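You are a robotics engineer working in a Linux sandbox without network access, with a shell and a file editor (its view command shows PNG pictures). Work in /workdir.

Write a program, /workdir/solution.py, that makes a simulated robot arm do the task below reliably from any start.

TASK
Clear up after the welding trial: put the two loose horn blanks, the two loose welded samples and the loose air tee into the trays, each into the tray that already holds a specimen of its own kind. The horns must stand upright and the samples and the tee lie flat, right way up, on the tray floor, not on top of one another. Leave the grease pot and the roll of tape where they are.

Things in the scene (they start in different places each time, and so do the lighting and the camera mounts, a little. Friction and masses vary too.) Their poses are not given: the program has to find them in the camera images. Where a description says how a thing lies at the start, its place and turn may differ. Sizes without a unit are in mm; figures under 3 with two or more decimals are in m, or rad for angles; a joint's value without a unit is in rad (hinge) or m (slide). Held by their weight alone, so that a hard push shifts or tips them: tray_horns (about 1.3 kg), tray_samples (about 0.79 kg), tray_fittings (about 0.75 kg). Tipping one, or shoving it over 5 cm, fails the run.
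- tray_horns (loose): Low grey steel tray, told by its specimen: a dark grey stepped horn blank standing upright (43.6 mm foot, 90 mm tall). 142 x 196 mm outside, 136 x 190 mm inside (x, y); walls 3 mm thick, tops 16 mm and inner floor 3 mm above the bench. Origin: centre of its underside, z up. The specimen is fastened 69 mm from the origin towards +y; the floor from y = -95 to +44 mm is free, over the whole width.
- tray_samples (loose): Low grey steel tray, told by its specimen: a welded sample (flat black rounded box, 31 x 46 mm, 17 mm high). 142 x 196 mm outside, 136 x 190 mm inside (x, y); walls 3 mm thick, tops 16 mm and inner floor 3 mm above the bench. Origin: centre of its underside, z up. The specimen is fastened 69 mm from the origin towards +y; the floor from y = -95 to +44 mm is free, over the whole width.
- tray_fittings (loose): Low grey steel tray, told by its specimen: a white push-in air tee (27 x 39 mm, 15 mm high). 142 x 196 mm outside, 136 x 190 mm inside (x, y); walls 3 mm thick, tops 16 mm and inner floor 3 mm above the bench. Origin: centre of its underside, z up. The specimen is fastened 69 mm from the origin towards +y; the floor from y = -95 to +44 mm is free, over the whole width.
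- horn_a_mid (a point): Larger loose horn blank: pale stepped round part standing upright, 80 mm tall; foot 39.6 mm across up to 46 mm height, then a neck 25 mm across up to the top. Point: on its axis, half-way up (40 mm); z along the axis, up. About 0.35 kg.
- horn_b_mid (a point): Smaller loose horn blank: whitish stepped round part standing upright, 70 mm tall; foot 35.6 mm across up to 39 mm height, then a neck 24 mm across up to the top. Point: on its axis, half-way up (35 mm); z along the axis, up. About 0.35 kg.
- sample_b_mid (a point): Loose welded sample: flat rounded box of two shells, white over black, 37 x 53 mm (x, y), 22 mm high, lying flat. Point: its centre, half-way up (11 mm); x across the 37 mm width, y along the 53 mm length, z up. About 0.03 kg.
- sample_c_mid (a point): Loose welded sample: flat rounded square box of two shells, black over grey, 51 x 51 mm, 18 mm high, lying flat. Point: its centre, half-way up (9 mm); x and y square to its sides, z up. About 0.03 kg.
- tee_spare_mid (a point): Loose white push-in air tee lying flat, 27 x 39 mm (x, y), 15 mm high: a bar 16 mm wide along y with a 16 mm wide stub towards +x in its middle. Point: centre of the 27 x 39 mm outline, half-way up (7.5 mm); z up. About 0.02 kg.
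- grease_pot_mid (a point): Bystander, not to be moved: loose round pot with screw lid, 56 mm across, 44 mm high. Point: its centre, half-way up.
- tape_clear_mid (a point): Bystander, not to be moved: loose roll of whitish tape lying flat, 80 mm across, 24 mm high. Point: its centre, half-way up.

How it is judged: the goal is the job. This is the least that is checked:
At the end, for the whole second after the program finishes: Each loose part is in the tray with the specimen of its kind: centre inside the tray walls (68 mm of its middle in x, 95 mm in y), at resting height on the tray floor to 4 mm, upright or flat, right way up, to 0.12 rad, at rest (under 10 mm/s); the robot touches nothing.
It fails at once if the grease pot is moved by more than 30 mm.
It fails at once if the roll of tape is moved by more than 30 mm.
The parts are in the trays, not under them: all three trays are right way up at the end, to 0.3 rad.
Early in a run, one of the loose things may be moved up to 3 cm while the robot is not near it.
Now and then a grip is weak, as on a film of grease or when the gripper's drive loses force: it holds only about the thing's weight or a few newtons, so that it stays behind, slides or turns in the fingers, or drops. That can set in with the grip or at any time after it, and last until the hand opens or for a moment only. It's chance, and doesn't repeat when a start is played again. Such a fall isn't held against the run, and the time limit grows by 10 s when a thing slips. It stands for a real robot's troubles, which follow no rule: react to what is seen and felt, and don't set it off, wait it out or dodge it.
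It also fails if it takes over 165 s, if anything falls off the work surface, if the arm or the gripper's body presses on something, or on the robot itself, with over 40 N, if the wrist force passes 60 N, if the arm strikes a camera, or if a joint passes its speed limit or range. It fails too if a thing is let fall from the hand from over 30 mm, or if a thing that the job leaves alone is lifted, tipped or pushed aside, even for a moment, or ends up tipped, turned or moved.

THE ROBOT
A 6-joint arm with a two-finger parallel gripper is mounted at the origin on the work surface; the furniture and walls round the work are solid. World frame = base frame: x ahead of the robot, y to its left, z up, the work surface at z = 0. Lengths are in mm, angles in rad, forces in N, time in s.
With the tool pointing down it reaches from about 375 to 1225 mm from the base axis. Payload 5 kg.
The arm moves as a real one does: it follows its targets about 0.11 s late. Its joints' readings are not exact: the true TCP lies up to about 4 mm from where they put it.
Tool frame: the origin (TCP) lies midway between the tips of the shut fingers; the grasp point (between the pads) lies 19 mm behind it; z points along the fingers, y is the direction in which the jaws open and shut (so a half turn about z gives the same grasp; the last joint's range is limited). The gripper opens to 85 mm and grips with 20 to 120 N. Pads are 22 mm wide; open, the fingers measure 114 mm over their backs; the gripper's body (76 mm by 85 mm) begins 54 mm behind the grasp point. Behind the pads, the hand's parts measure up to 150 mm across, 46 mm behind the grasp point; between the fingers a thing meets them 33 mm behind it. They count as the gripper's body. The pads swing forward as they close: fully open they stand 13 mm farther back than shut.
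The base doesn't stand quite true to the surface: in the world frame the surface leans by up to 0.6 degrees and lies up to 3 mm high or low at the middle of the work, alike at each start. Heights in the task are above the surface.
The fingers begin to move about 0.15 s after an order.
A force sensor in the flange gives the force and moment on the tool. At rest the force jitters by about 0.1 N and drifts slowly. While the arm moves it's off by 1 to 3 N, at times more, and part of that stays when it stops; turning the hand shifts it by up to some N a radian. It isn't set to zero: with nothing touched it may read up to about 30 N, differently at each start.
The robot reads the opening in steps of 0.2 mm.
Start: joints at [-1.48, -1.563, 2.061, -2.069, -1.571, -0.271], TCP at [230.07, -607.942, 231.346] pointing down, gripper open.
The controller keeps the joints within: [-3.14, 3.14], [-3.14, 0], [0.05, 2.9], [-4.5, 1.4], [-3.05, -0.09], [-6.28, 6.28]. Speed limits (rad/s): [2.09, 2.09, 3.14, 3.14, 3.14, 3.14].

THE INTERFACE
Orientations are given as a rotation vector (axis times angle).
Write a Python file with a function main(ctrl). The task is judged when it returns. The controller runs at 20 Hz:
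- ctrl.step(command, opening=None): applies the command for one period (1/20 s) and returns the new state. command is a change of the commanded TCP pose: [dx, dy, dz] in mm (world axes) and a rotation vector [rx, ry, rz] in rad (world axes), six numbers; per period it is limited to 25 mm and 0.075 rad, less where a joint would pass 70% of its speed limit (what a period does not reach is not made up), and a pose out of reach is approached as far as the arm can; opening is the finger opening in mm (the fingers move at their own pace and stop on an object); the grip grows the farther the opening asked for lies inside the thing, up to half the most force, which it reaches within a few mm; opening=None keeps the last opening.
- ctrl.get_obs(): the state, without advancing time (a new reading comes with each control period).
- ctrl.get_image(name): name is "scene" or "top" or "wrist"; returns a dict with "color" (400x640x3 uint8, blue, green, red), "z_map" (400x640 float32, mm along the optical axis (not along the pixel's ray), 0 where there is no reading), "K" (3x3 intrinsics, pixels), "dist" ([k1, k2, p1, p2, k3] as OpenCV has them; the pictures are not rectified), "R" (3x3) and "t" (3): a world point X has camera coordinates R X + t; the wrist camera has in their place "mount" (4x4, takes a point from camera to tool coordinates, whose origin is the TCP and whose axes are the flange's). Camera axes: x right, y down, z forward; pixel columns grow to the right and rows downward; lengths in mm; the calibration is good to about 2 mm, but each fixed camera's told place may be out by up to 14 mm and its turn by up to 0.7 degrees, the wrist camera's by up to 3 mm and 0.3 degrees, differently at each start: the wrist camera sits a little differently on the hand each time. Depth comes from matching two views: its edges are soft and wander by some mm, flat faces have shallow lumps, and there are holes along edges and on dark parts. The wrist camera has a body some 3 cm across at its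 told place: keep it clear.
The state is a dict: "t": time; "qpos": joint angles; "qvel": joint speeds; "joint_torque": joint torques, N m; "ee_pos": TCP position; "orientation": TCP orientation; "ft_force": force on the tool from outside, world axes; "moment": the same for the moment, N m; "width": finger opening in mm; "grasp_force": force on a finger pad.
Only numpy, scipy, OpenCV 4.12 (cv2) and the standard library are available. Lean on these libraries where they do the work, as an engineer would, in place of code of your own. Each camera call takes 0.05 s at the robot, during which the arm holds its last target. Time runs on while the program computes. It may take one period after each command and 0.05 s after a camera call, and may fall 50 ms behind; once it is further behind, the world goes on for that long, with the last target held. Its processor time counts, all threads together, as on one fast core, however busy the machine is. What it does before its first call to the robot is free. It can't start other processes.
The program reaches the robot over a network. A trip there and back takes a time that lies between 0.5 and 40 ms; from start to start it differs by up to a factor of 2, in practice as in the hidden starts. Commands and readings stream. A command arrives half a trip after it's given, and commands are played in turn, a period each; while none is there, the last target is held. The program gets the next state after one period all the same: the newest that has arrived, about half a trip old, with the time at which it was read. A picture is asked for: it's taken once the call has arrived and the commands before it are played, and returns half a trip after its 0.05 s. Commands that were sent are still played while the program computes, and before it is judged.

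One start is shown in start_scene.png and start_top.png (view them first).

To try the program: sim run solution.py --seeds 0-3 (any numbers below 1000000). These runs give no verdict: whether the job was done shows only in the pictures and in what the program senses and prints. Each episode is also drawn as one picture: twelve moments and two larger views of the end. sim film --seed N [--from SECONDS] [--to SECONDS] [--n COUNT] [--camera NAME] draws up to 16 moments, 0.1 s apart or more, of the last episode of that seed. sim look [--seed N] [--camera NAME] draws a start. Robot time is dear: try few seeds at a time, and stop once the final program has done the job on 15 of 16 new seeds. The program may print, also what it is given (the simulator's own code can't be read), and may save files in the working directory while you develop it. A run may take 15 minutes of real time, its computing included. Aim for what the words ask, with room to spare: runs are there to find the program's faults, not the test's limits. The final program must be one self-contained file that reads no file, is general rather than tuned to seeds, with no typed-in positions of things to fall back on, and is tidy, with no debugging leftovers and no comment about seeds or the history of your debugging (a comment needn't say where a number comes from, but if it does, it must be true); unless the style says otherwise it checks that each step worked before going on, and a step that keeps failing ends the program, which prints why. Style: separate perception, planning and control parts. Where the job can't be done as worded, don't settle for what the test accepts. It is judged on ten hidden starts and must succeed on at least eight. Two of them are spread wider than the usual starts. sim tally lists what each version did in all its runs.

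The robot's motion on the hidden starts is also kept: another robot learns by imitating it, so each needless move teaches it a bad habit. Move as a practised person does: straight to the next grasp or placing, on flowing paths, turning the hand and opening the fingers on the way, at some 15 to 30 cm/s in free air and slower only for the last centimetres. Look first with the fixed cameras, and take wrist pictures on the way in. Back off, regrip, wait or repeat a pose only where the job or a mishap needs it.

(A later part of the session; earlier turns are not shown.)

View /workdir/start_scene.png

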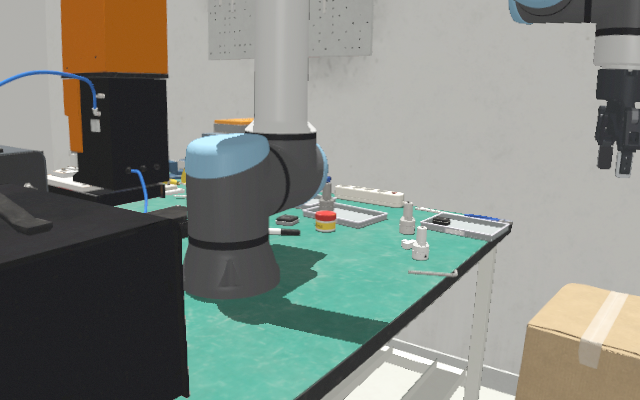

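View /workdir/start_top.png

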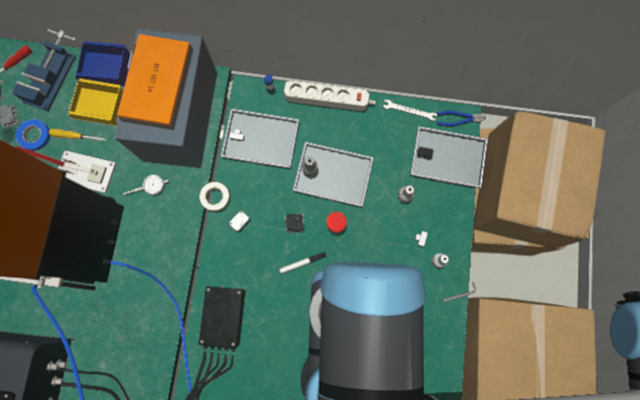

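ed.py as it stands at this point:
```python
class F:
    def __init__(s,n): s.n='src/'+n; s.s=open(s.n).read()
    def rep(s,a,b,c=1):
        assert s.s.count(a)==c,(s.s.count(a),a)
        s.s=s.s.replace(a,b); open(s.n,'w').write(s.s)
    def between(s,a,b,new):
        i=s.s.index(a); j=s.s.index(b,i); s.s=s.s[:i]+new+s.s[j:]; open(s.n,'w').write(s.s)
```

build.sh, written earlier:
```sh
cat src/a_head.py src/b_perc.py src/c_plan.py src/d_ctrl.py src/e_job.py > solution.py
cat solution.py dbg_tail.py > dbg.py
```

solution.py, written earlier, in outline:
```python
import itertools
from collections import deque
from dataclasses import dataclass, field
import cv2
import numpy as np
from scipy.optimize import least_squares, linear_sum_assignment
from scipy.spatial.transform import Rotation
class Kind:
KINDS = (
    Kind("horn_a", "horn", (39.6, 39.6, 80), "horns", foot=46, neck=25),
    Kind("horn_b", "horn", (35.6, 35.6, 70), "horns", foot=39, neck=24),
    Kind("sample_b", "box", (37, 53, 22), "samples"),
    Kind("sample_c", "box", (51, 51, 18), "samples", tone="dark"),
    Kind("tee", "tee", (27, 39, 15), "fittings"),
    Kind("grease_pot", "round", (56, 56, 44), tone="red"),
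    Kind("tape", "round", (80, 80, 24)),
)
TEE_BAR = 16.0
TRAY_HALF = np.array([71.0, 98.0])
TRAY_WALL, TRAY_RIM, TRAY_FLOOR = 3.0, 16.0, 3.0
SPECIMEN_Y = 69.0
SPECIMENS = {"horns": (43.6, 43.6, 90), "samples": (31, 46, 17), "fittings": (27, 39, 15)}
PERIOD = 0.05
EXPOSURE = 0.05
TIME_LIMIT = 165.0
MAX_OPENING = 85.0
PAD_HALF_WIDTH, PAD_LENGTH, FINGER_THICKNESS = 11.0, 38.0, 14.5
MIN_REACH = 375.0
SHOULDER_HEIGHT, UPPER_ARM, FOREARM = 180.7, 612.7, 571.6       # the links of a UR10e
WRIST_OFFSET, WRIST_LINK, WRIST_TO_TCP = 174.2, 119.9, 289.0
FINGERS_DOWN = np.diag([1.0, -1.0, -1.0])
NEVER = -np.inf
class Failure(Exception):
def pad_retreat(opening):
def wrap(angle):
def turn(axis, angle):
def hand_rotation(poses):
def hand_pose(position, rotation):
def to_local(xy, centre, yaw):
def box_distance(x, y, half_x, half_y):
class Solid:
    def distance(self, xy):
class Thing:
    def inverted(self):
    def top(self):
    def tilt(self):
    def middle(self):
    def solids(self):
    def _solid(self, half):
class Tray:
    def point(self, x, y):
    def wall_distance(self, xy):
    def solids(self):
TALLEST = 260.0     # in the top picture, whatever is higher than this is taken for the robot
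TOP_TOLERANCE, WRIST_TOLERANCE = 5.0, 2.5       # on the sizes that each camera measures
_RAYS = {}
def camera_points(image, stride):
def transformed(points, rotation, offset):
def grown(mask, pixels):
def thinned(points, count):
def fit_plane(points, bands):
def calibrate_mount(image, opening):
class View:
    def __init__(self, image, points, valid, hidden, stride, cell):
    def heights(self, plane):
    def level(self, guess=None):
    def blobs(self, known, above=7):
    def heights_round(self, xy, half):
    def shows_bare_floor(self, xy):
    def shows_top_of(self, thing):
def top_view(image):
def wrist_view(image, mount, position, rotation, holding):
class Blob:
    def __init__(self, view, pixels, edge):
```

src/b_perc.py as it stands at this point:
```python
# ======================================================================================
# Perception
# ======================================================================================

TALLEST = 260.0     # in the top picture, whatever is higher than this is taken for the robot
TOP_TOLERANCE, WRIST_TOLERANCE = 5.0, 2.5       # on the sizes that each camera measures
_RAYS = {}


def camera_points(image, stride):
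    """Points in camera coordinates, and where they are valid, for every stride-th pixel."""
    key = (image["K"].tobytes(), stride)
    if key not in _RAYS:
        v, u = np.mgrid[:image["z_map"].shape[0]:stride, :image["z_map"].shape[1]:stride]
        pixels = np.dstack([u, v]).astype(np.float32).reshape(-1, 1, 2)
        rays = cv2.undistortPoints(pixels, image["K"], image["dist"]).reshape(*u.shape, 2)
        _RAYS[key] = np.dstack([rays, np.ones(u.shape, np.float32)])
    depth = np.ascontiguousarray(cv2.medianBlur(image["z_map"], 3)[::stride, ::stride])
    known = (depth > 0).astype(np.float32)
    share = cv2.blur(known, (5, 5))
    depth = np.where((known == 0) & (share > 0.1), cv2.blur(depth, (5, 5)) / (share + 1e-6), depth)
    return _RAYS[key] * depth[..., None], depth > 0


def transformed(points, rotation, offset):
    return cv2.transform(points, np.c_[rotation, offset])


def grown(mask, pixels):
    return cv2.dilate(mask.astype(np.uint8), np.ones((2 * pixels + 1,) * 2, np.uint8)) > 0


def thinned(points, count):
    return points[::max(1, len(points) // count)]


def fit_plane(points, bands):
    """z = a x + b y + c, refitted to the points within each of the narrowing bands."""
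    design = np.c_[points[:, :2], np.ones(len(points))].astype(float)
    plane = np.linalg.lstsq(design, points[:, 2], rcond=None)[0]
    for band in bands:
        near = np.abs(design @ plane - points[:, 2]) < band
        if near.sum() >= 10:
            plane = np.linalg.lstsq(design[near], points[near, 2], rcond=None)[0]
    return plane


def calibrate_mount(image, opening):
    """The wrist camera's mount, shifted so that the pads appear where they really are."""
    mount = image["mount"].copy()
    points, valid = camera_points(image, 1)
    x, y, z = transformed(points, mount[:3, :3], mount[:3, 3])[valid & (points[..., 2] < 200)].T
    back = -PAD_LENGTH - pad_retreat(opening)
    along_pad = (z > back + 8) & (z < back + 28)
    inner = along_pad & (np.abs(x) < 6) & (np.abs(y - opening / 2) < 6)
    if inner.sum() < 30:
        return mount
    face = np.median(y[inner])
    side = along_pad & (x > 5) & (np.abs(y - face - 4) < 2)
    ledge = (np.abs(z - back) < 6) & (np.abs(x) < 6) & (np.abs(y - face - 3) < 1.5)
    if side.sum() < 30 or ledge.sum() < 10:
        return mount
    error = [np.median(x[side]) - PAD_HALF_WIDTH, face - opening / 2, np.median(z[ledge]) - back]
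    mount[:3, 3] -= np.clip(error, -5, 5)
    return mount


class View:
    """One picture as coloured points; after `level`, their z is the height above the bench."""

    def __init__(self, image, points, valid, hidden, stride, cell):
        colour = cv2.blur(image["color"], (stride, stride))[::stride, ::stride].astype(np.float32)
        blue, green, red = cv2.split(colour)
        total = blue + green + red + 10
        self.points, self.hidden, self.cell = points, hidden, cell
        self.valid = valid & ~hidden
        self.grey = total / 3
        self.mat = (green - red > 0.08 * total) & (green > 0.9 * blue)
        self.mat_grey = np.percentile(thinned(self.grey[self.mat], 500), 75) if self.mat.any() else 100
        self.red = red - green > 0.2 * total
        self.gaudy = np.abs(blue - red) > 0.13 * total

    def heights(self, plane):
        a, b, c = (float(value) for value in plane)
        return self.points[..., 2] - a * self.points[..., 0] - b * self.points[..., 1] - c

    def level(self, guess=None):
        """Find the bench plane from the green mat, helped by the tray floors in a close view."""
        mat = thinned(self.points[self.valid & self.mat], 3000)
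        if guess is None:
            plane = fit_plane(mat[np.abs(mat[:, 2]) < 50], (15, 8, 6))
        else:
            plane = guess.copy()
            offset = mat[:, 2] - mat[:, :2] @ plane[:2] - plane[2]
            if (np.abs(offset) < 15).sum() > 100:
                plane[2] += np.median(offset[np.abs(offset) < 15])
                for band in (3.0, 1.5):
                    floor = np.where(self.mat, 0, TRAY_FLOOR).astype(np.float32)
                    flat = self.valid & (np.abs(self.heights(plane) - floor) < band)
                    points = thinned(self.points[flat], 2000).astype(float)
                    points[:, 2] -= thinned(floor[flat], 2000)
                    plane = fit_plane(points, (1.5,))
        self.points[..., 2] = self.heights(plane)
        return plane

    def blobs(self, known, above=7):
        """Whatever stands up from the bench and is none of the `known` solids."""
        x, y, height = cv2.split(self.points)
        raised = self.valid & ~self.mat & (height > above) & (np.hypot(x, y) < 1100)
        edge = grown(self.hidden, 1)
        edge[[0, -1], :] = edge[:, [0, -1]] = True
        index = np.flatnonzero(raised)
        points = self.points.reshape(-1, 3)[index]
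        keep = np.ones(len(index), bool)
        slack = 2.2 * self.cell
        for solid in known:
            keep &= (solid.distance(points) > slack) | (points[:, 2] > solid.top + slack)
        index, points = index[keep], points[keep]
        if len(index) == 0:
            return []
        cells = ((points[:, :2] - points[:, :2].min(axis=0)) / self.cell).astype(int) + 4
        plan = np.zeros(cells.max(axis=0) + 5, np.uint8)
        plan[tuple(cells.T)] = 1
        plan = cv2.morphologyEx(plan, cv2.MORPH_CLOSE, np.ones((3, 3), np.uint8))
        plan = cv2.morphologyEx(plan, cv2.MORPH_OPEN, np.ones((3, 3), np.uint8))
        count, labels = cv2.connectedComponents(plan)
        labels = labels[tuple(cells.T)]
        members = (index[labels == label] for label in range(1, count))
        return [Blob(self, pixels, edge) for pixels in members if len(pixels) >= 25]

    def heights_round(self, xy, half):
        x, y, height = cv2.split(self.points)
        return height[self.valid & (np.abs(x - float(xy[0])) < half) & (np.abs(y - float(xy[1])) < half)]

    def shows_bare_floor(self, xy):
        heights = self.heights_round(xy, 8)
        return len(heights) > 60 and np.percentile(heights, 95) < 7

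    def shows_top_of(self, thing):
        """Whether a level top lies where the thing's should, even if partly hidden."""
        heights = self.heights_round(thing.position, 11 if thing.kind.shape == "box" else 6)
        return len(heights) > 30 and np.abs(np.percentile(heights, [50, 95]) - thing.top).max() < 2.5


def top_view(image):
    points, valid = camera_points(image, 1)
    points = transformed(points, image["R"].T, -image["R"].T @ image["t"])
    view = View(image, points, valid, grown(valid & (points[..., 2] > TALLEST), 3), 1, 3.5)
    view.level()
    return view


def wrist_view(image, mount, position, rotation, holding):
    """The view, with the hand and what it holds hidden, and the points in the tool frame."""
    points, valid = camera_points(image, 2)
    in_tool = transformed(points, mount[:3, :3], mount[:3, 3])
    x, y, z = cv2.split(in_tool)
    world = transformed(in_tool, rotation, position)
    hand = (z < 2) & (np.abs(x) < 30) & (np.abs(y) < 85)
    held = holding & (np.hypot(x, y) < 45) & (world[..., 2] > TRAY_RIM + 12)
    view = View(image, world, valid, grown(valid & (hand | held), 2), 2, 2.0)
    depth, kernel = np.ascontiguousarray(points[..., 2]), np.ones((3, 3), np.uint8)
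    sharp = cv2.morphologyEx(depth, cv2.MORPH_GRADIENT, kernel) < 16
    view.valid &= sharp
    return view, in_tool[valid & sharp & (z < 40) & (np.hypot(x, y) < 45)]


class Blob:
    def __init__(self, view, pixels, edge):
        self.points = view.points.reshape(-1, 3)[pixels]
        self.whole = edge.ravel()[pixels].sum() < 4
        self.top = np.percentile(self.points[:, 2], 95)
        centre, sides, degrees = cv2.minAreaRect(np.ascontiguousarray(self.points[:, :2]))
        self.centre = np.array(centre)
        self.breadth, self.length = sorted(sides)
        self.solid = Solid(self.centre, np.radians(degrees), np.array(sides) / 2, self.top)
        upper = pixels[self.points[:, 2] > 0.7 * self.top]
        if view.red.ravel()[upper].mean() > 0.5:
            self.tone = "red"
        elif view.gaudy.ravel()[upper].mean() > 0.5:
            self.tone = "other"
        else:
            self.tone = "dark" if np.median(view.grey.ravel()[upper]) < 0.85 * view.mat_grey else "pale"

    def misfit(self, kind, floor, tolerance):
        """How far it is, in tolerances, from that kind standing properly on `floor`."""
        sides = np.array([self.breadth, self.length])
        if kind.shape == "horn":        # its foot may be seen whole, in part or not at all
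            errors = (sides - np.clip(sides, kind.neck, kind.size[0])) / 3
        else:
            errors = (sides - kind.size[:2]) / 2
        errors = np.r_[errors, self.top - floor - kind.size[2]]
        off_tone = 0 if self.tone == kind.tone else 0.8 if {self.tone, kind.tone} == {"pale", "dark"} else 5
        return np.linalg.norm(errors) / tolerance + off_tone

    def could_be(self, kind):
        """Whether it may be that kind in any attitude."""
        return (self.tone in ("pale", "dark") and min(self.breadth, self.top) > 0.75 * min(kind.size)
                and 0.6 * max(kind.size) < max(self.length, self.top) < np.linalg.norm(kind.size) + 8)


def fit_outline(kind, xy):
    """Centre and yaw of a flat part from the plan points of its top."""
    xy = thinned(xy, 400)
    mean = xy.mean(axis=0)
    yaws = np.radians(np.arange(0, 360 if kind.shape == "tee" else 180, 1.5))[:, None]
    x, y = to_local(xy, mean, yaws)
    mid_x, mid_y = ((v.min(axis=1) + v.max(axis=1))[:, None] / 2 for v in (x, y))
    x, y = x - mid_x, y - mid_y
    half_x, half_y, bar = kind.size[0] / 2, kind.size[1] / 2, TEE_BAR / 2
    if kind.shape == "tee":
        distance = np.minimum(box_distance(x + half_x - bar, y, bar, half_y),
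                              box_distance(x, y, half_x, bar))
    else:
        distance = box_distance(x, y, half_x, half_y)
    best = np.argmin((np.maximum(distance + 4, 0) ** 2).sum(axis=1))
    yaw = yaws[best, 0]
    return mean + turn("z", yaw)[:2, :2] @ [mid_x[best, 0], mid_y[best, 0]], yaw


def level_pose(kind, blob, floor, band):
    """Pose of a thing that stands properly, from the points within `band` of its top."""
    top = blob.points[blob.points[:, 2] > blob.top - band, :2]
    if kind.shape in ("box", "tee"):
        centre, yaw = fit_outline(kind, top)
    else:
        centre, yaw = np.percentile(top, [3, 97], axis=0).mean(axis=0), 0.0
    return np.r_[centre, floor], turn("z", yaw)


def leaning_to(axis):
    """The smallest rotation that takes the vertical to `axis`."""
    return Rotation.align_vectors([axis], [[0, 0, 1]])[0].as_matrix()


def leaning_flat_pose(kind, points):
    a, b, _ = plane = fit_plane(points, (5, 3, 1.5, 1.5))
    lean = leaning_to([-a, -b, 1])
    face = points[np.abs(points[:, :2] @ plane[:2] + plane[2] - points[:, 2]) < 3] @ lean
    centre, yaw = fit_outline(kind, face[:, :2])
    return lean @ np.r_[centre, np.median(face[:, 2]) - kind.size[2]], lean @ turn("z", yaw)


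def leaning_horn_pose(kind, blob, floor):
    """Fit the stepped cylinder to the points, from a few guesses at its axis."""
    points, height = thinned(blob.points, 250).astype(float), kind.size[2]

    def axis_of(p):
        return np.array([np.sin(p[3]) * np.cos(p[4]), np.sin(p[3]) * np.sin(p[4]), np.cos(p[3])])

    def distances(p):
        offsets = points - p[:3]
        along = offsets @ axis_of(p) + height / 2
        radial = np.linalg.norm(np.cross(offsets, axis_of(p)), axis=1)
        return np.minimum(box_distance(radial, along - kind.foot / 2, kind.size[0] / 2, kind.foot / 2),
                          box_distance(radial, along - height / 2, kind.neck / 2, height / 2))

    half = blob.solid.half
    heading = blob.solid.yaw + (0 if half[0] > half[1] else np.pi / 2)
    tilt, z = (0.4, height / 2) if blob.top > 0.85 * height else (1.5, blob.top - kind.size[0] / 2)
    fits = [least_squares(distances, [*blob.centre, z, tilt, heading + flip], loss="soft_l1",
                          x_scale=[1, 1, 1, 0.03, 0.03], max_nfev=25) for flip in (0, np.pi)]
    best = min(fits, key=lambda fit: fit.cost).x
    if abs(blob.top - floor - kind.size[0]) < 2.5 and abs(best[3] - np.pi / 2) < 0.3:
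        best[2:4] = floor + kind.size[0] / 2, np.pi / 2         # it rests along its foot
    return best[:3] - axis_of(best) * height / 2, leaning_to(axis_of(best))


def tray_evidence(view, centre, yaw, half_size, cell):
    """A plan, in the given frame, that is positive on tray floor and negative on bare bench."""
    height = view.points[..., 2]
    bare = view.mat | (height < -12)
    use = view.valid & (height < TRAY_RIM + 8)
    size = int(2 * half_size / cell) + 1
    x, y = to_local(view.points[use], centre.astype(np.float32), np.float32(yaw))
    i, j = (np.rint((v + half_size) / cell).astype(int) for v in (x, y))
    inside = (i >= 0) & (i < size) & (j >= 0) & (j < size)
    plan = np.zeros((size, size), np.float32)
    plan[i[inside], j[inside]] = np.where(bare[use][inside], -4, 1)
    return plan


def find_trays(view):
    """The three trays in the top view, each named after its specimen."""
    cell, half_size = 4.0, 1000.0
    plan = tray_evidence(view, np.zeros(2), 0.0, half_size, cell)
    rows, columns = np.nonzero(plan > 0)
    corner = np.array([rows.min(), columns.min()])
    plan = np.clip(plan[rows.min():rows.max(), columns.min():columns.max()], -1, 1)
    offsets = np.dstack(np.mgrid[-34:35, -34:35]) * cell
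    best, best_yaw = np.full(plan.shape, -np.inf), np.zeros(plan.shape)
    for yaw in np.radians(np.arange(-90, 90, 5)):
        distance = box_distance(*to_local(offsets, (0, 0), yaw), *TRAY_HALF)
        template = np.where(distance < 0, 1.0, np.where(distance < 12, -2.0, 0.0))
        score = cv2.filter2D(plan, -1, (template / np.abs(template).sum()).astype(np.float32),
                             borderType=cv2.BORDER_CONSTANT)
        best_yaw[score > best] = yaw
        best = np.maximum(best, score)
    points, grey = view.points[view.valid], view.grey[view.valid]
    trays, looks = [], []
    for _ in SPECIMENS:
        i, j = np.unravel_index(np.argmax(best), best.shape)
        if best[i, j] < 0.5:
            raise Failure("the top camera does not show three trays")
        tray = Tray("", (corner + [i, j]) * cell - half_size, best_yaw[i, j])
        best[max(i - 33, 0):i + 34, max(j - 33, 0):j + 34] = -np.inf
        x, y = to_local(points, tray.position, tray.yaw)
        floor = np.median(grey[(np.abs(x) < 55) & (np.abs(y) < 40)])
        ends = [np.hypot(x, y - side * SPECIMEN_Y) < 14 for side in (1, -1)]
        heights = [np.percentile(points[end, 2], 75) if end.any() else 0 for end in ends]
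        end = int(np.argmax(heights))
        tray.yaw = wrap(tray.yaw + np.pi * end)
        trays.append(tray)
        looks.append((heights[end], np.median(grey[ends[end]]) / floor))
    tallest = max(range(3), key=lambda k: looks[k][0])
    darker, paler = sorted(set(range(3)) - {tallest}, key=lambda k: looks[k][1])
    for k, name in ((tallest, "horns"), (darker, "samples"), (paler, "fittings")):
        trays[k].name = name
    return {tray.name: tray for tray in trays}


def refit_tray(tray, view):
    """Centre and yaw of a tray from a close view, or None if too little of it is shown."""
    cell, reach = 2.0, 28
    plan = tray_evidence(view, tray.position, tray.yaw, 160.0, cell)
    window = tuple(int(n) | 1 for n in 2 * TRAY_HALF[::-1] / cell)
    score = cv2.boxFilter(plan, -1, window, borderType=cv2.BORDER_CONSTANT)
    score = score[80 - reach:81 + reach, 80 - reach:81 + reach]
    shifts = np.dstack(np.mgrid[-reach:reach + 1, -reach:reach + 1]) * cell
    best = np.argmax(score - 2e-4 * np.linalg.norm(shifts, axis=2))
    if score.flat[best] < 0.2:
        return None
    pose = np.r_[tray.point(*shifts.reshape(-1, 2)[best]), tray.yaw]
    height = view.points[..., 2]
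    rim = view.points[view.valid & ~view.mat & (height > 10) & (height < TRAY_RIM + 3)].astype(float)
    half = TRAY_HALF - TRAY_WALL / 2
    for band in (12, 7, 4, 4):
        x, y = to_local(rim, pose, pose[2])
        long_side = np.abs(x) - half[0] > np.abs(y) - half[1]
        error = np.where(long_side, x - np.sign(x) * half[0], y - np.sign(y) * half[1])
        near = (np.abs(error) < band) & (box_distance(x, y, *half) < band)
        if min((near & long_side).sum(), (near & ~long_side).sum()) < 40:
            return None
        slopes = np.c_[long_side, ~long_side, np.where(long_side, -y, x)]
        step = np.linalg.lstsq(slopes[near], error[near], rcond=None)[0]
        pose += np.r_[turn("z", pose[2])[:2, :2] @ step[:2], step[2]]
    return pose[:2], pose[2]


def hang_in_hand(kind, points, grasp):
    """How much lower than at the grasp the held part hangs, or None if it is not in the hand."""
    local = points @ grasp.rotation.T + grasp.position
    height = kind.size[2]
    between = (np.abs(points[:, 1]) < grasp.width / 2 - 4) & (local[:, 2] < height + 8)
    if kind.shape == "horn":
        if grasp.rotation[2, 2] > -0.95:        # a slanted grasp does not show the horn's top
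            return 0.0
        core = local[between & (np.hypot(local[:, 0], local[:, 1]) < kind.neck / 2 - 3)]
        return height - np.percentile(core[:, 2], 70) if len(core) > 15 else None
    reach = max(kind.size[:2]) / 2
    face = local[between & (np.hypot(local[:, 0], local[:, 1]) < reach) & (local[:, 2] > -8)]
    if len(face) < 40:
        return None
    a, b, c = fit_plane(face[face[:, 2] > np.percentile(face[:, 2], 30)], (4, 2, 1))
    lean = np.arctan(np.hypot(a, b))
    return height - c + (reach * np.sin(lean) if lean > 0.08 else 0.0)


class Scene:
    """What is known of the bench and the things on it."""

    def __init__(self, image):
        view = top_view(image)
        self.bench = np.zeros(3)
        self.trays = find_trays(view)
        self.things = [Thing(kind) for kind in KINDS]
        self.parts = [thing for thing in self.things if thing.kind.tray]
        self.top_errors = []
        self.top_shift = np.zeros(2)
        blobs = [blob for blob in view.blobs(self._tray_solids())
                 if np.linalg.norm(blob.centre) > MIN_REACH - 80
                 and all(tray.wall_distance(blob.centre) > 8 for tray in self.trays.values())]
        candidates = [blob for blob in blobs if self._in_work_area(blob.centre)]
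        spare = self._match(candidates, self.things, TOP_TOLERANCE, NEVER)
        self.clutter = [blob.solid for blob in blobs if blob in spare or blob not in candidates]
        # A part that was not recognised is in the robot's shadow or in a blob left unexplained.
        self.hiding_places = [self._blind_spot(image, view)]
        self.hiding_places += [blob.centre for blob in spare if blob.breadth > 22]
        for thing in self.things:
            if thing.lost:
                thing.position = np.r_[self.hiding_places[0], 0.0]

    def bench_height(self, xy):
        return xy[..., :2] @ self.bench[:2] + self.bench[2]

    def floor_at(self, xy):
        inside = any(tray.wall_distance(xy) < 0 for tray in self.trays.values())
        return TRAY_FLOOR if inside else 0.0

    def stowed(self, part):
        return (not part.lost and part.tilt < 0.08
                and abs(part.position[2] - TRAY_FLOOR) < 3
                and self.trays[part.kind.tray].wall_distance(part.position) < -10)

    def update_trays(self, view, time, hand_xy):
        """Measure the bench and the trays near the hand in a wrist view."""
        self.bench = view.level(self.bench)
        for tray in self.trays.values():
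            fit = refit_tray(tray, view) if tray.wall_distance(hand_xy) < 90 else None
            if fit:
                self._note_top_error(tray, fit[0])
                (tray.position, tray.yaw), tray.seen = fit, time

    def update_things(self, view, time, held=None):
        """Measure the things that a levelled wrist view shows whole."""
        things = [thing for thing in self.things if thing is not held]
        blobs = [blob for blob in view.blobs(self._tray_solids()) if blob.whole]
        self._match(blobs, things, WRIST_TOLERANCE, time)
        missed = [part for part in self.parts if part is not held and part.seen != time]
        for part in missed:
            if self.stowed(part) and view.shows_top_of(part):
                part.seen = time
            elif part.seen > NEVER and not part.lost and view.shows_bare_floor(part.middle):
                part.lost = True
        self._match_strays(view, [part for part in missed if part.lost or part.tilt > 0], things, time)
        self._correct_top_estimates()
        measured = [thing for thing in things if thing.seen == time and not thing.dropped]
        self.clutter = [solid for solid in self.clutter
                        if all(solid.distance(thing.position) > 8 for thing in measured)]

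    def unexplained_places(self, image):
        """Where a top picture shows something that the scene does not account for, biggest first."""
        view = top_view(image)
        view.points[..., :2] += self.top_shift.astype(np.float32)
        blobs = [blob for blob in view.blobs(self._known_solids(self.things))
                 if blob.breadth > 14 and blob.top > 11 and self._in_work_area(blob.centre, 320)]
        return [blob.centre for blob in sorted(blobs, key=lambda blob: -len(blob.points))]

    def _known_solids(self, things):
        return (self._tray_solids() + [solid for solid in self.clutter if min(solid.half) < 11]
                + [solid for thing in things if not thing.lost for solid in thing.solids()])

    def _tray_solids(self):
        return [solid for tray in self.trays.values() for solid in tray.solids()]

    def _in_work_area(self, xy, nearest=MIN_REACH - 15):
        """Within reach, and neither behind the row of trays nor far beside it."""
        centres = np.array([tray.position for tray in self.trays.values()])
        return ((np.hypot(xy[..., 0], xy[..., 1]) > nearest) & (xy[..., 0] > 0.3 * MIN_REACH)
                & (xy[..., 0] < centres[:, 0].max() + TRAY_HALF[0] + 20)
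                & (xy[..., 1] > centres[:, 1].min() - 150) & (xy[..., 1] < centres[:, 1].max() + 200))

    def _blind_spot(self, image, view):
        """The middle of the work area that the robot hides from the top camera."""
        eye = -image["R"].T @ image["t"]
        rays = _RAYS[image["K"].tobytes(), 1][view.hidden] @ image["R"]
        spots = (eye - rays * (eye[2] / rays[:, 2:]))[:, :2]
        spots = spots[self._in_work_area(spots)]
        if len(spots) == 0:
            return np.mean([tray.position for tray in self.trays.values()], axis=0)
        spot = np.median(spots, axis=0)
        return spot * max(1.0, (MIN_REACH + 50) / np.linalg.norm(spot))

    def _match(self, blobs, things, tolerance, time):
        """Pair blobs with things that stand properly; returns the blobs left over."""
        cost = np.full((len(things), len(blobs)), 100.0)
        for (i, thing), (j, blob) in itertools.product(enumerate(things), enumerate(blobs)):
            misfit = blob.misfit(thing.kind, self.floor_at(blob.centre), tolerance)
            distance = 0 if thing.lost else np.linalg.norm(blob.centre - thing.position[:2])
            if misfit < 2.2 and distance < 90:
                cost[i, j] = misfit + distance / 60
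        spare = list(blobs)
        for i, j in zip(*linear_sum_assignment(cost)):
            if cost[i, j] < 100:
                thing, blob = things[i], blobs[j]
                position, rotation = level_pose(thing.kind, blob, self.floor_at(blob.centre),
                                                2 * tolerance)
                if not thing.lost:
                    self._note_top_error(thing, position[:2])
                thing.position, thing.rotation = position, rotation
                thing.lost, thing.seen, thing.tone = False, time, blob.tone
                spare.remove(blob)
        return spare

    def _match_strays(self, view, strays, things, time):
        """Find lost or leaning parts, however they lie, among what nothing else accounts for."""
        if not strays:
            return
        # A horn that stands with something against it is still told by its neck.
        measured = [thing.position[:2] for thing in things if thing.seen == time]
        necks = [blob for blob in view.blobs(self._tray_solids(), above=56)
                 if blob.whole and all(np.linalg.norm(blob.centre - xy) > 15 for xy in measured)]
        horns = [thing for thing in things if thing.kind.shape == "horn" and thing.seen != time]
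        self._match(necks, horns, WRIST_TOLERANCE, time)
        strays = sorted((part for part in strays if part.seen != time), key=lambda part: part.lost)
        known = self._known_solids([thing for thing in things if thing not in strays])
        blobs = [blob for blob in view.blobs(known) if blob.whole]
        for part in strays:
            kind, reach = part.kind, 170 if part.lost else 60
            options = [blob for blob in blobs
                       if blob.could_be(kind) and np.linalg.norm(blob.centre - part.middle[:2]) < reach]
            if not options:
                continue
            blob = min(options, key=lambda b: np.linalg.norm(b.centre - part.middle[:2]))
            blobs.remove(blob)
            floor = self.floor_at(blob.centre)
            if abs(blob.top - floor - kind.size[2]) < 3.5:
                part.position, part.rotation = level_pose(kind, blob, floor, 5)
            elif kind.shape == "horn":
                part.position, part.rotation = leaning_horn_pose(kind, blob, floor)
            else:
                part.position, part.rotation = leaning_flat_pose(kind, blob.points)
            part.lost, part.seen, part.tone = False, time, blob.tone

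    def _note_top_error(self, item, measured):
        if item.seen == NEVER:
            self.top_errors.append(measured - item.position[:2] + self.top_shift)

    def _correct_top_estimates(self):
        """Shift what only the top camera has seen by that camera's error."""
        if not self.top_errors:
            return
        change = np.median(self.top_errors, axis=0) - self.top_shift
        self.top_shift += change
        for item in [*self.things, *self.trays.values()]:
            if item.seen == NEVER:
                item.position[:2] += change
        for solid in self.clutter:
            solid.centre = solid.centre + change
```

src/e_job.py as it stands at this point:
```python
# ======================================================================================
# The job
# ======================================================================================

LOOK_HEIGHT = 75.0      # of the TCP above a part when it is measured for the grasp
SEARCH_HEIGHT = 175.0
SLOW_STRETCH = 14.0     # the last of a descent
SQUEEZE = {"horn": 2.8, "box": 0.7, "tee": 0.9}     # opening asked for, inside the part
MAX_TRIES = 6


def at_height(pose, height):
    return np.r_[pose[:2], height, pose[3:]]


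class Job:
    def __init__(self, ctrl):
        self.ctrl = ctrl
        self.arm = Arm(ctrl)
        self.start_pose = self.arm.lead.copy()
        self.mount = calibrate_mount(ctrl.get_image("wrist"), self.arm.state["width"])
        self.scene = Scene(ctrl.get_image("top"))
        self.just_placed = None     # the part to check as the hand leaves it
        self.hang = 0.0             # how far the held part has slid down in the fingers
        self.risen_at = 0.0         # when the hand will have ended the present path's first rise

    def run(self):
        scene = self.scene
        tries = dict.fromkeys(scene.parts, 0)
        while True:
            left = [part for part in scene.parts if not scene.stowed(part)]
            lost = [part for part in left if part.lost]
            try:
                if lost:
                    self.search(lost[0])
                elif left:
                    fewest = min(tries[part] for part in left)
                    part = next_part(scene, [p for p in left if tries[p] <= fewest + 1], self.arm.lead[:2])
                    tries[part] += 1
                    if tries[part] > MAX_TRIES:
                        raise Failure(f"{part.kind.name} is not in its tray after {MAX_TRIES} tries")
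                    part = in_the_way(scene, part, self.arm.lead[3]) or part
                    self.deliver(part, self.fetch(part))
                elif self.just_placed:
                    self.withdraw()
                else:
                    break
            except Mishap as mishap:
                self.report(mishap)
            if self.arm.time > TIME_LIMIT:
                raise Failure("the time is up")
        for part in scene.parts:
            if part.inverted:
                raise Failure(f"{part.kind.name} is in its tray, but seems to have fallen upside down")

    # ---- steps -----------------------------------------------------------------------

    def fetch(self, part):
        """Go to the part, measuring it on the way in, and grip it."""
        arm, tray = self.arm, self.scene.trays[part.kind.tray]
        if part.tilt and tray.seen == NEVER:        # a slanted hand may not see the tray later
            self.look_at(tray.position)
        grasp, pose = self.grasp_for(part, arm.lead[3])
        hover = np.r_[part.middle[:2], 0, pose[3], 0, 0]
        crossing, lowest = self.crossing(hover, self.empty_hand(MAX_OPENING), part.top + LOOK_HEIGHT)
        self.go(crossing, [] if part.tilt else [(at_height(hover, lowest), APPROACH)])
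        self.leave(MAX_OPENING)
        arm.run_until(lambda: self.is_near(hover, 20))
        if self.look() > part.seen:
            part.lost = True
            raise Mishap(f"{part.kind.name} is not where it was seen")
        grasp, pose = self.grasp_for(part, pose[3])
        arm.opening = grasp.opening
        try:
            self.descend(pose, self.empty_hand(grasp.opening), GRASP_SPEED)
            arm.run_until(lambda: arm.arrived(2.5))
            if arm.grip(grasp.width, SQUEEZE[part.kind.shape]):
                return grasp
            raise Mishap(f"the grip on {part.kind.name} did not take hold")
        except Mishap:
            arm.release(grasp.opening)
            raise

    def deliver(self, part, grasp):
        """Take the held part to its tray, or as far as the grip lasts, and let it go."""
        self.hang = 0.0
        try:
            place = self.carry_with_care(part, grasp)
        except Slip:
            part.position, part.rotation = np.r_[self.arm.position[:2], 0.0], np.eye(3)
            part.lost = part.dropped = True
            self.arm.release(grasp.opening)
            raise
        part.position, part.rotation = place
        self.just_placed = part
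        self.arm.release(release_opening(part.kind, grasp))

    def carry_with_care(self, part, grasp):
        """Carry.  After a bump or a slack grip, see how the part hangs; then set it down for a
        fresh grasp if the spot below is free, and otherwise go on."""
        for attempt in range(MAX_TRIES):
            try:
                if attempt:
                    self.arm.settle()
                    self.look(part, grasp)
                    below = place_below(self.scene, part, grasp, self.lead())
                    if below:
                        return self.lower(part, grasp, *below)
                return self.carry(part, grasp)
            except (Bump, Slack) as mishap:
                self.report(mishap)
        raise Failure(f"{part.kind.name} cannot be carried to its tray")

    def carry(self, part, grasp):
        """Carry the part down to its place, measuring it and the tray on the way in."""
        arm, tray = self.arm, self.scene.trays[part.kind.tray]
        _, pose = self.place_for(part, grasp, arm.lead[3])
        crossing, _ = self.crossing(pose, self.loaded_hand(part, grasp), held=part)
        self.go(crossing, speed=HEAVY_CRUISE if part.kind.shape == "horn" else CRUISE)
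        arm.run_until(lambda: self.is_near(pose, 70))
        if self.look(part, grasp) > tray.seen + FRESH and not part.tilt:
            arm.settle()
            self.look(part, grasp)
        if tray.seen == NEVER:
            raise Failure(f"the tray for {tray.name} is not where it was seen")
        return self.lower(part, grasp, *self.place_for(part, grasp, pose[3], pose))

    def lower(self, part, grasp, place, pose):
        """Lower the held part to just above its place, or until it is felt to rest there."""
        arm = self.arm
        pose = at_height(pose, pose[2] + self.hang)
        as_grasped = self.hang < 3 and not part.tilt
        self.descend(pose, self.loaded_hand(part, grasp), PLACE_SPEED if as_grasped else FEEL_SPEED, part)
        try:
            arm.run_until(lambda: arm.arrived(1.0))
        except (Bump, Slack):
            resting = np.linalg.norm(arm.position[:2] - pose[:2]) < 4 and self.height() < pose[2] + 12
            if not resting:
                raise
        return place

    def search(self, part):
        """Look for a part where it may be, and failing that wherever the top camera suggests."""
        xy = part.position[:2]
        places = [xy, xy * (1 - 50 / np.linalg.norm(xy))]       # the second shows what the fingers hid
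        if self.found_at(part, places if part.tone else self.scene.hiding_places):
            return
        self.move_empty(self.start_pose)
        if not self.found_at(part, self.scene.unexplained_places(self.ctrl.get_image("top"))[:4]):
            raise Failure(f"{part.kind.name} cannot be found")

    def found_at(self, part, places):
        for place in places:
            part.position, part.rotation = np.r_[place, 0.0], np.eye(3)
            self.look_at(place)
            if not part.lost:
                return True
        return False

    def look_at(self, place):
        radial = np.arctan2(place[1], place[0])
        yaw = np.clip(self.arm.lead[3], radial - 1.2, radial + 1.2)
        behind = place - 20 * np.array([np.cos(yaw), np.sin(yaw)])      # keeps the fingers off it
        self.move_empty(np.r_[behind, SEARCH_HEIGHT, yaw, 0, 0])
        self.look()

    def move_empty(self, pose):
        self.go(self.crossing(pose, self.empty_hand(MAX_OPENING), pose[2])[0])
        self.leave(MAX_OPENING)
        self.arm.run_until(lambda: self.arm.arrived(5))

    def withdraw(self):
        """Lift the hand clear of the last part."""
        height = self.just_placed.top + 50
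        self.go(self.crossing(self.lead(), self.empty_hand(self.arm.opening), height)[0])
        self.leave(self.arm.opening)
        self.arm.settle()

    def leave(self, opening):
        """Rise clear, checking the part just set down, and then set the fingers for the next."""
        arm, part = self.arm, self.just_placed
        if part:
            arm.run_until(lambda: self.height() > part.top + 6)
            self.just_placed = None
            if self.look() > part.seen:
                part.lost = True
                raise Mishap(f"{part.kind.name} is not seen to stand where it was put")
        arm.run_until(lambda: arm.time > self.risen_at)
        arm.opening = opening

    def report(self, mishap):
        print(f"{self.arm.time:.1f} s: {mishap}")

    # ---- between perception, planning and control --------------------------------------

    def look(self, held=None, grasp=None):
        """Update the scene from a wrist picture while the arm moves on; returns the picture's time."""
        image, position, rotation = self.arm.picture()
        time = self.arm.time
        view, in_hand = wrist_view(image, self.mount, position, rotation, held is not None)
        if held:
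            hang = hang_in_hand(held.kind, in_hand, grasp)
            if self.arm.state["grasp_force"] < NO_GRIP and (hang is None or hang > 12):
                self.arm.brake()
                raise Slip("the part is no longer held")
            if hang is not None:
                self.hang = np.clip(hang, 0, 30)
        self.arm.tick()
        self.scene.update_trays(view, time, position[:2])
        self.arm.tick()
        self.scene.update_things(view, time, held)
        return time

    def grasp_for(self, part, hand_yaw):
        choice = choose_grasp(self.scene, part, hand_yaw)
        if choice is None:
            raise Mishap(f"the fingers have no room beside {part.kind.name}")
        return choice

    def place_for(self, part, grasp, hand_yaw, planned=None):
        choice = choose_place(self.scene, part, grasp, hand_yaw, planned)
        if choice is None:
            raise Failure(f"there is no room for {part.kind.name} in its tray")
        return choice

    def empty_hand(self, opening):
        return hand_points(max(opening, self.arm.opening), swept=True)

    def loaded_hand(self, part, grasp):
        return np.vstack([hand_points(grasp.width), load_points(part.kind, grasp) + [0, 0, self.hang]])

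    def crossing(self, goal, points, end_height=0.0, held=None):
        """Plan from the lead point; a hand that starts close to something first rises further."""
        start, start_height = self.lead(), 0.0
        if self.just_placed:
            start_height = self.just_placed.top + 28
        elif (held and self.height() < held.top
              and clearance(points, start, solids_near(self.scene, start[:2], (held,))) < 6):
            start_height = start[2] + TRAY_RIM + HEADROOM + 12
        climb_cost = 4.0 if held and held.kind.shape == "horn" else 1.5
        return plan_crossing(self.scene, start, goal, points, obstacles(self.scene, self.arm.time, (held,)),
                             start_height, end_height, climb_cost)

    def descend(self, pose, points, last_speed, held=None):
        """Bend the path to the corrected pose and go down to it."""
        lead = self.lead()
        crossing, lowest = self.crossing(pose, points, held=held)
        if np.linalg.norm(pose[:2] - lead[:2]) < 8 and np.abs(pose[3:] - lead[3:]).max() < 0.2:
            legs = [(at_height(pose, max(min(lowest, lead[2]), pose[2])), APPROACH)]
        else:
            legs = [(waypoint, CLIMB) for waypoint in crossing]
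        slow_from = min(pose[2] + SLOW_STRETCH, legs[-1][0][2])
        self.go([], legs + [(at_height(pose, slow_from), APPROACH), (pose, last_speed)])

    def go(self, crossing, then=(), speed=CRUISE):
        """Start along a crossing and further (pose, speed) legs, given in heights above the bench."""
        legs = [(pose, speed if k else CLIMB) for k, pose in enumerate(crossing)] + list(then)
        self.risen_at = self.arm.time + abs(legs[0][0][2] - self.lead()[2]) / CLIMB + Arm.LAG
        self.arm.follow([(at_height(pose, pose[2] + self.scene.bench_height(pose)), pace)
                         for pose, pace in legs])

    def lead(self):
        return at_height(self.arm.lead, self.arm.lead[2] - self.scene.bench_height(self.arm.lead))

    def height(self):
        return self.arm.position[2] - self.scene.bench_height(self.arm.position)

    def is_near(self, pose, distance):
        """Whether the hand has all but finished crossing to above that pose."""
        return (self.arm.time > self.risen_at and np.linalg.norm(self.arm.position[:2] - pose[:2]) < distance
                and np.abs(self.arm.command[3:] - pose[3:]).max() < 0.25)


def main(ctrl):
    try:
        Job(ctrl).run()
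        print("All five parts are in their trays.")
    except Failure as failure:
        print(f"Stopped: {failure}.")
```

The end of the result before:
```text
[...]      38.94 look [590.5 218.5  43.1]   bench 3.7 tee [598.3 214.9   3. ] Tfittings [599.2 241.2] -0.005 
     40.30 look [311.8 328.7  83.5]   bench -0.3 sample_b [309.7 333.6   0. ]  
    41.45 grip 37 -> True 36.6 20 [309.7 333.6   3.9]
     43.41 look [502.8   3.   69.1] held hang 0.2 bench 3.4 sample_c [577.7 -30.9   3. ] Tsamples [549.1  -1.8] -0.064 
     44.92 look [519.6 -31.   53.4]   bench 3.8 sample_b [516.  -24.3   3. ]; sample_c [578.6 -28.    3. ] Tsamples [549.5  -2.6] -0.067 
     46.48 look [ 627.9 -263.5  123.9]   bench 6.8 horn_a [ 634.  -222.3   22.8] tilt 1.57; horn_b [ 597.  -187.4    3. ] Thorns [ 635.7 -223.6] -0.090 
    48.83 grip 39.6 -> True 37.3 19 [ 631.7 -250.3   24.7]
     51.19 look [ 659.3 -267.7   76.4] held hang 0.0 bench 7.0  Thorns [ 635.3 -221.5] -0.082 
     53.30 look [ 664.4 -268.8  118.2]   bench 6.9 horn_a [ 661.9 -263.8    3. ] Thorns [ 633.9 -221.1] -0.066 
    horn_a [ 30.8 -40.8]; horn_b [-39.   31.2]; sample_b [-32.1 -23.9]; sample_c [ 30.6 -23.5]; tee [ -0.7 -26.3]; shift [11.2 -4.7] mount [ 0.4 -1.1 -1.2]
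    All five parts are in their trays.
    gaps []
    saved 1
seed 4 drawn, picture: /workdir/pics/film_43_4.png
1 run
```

```bash
cd /workdir; mkdir -p keep; cp d/r0.pkl keep/a.pkl; cp d/r1.pkl keep/b.pkl; cat > t5.py <<'E'
import pickle,time
from solution import *
np.set_printoptions(precision=1,suppress=True,linewidth=200)
TR={'a':[(626.2,-4.2,.086),(631.3,-230,.004),(600.4,223.8,-.019)],'b':[(634.8,-222,-.084),(549.5,-2.5,-.064),(599.2,240.6,-.005)]}
rng=np.random.default_rng(0);n=none=bad=0;T=0
for k,tr in TR.items():
    L=pickle.load(open(f'keep/{k}.pkl','rb'))
    for t,im,p,R in L['pics']:
        st=min(L['steps'],key=lambda s:abs(s[2]['t']-t))[2]
        v,_=wrist_view(im,L['mount'],p,R,st['grasp_force']>5);v.level(np.array([.005,-.006,1.]))
        for x,y,a in tr:
            d0=Tray('horns',np.array([x,y]),a).wall_distance(p[:2])
            if d0>90:continue
            res=[]
            for i in range(9):
                d=np.zeros(2) if i==0 else rng.uniform(15,42)*np.array([np.cos(i*.785),np.sin(i*.785)])
                t0=time.process_time();f=refit_tray(Tray('horns',np.array([x,y])+d,a+(rng.uniform(-.06,.06) if i else 0)),v);T+=time.process_time()-t0;n+=1
                if f is None: none+=1;res.append(-1)
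                else:
                    e=np.linalg.norm(f[0]-[x,y]);bad+=e>6;res.append(round(e))
            if max(res)>6 or (min(res)<0 and d0<10): print(k,round(t,1),round(d0),'tilt',round(np.degrees(np.arccos(-R[2,2]))),res)
print(n,none,bad,T/n)
E
python3 t5.py; python3 - <<'E'
from ed import F
f=F('b_perc.py')
f.between("def tray_evidence","def find_trays",'''def plan_of(points, values, centre, yaw, half_size, cell):
    """A square raster, in the given frame, of values at plan points; zero where there are none."""
    size = int(2 * half_size / cell) + 1
    x, y = to_local(points, centre.astype(np.float32), np.float32(yaw))
    i, j = (np.rint((v + half_size) / cell).astype(int) for v in (x, y))
    inside = (i >= 0) & (i < size) & (j >= 0) & (j < size)
    plan = np.zeros((size, size), np.float32)
    plan[i[inside], j[inside]] = np.broadcast_to(values, inside.shape)[inside]
    return plan


def tray_evidence(view):
    """The low points of a view, and which of them are bare bench or beyond it rather than tray."""
    height = view.points[..., 2]
    low = view.valid & (height < TRAY_RIM + 8)
    return view.points[low], (view.mat | (height < -12))[low]


''')
f.rep('''    plan = tray_evidence(view, np.zeros(2), 0.0, half_size, cell)
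''','''    low, bare = tray_evidence(view)
    plan = plan_of(low, np.where(bare, -1, 1), np.zeros(2), 0.0, half_size, cell)
''')
f.rep("np.clip(plan[rows.min():rows.max(), columns.min():columns.max()], -1, 1)","plan[rows.min():rows.max(), columns.min():columns.max()]")
f.between("def refit_tray","    half = TRAY_HALF - TRAY_WALL / 2",'''def refit_tray(tray, view):
    """Centre and yaw of a tray from a close view, or None if too little of it is shown."""
    cell, middle, reach = 2.0, 82, 28

    def area_under(plan, grow):
        """For each shift of the tray, the plan's sum over its outline grown by `grow`, in mm2."""
        window = tuple(int(n) | 1 for n in 2 * (TRAY_HALF[::-1] + grow) / cell)
        sums = cv2.boxFilter(plan, -1, window, normalize=False, borderType=cv2.BORDER_CONSTANT)
        return cell ** 2 * sums[middle - reach:middle + reach + 1, middle - reach:middle + reach + 1]

    low, bare = tray_evidence(view)
    rim = low[~bare & (low[:, 2] > 10) & (low[:, 2] < TRAY_RIM + 3)]
    frame = tray.position, tray.yaw, middle * cell, cell
    floors = area_under(plan_of(low, np.where(bare, -4, 1), *frame), 0)
    rims = plan_of(rim, 1, *frame)
    shifts = np.dstack(np.mgrid[-reach:reach + 1, -reach:reach + 1]) * cell
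    # Floor should lie within the outline, and rim along it but not inside it.
    score = floors + 5 * area_under(rims, 5) - 12 * area_under(rims, -10) - 8 * np.linalg.norm(shifts, axis=2)
    best = np.argmax(score)
    if floors.flat[best] < 5000:
        return None
    pose = np.r_[tray.point(*shifts.reshape(-1, 2)[best]), tray.yaw]
    rim = rim.astype(float)
''')
E
sh build.sh; echo; python3 t5.py
```

```text
a 12.3 -30 tilt 41 [30, 30, 2, 30, 52, 30, 63, 58, 30]
a 12.3 82 tilt 41 [-1, 83, 88, 80, -1, 3, 3, 3, -1]
a 14.7 -41 tilt 45 [55, 31, 31, 31, 54, -1, 86, -1, 55]
b 21.9 -13 tilt 0 [1, 1, 1, 1, 1, -1, -1, -1, 1]
b 24.0 -58 tilt 0 [1, 1, 1, 1, 1, -1, -1, -1, 1]
b 29.7 -14 tilt 28 [16, 16, 16, 16, 16, 16, 16, 16, 16]
b 32.0 -28 tilt 45 [1, -1, -1, -1, -1, 1, 1, 1, 1]
540 36 27 0.004368899337037031

a 14.7 -41 tilt 45 [1, 31, 1, 31, 1, 31, 31, 1, 31]
a 46.0 67 tilt 0 [24, 26, 25, 26, 25, 24, 27, 26, 25]
540 15 14 0.005620683046296282
```

```bash
cd /workdir; python3 - <<'E'
from ed import F
f=F('b_perc.py')
f.rep('''    rims = plan_of(rim, 1, *frame)
''','''    rims = cv2.morphologyEx(plan_of(rim, 1, *frame), cv2.MORPH_CLOSE, np.ones((2, 2), np.uint8))
    rims = cv2.morphologyEx(rims, cv2.MORPH_TOPHAT, np.ones((5, 5), np.uint8))      # walls are thin
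''')
f.rep("def update_trays(self, view, time, hand_xy):","def update_trays(self, view, time, position, rotation):")
f.rep('''        for tray in self.trays.values():
            fit = refit_tray(tray, view) if tray.wall_distance(hand_xy) < 90 else None
''','''        if rotation[2, 2] > -0.95:      # seen aslant, the walls hide the gaps between the trays
            return
        for tray in self.trays.values():
            fit = refit_tray(tray, view) if tray.wall_distance(position) < 60 else None
''')
f=F('e_job.py')
f.rep("update_trays(view, time, position[:2])","update_trays(view, time, position, rotation)")
E
sh build.sh; python3 t5.py
```

```text
a 14.7 -41 tilt 45 [1, 1, 1, 31, 1, 31, 31, 1, 31]
540 15 4 0.004316947062962958
```

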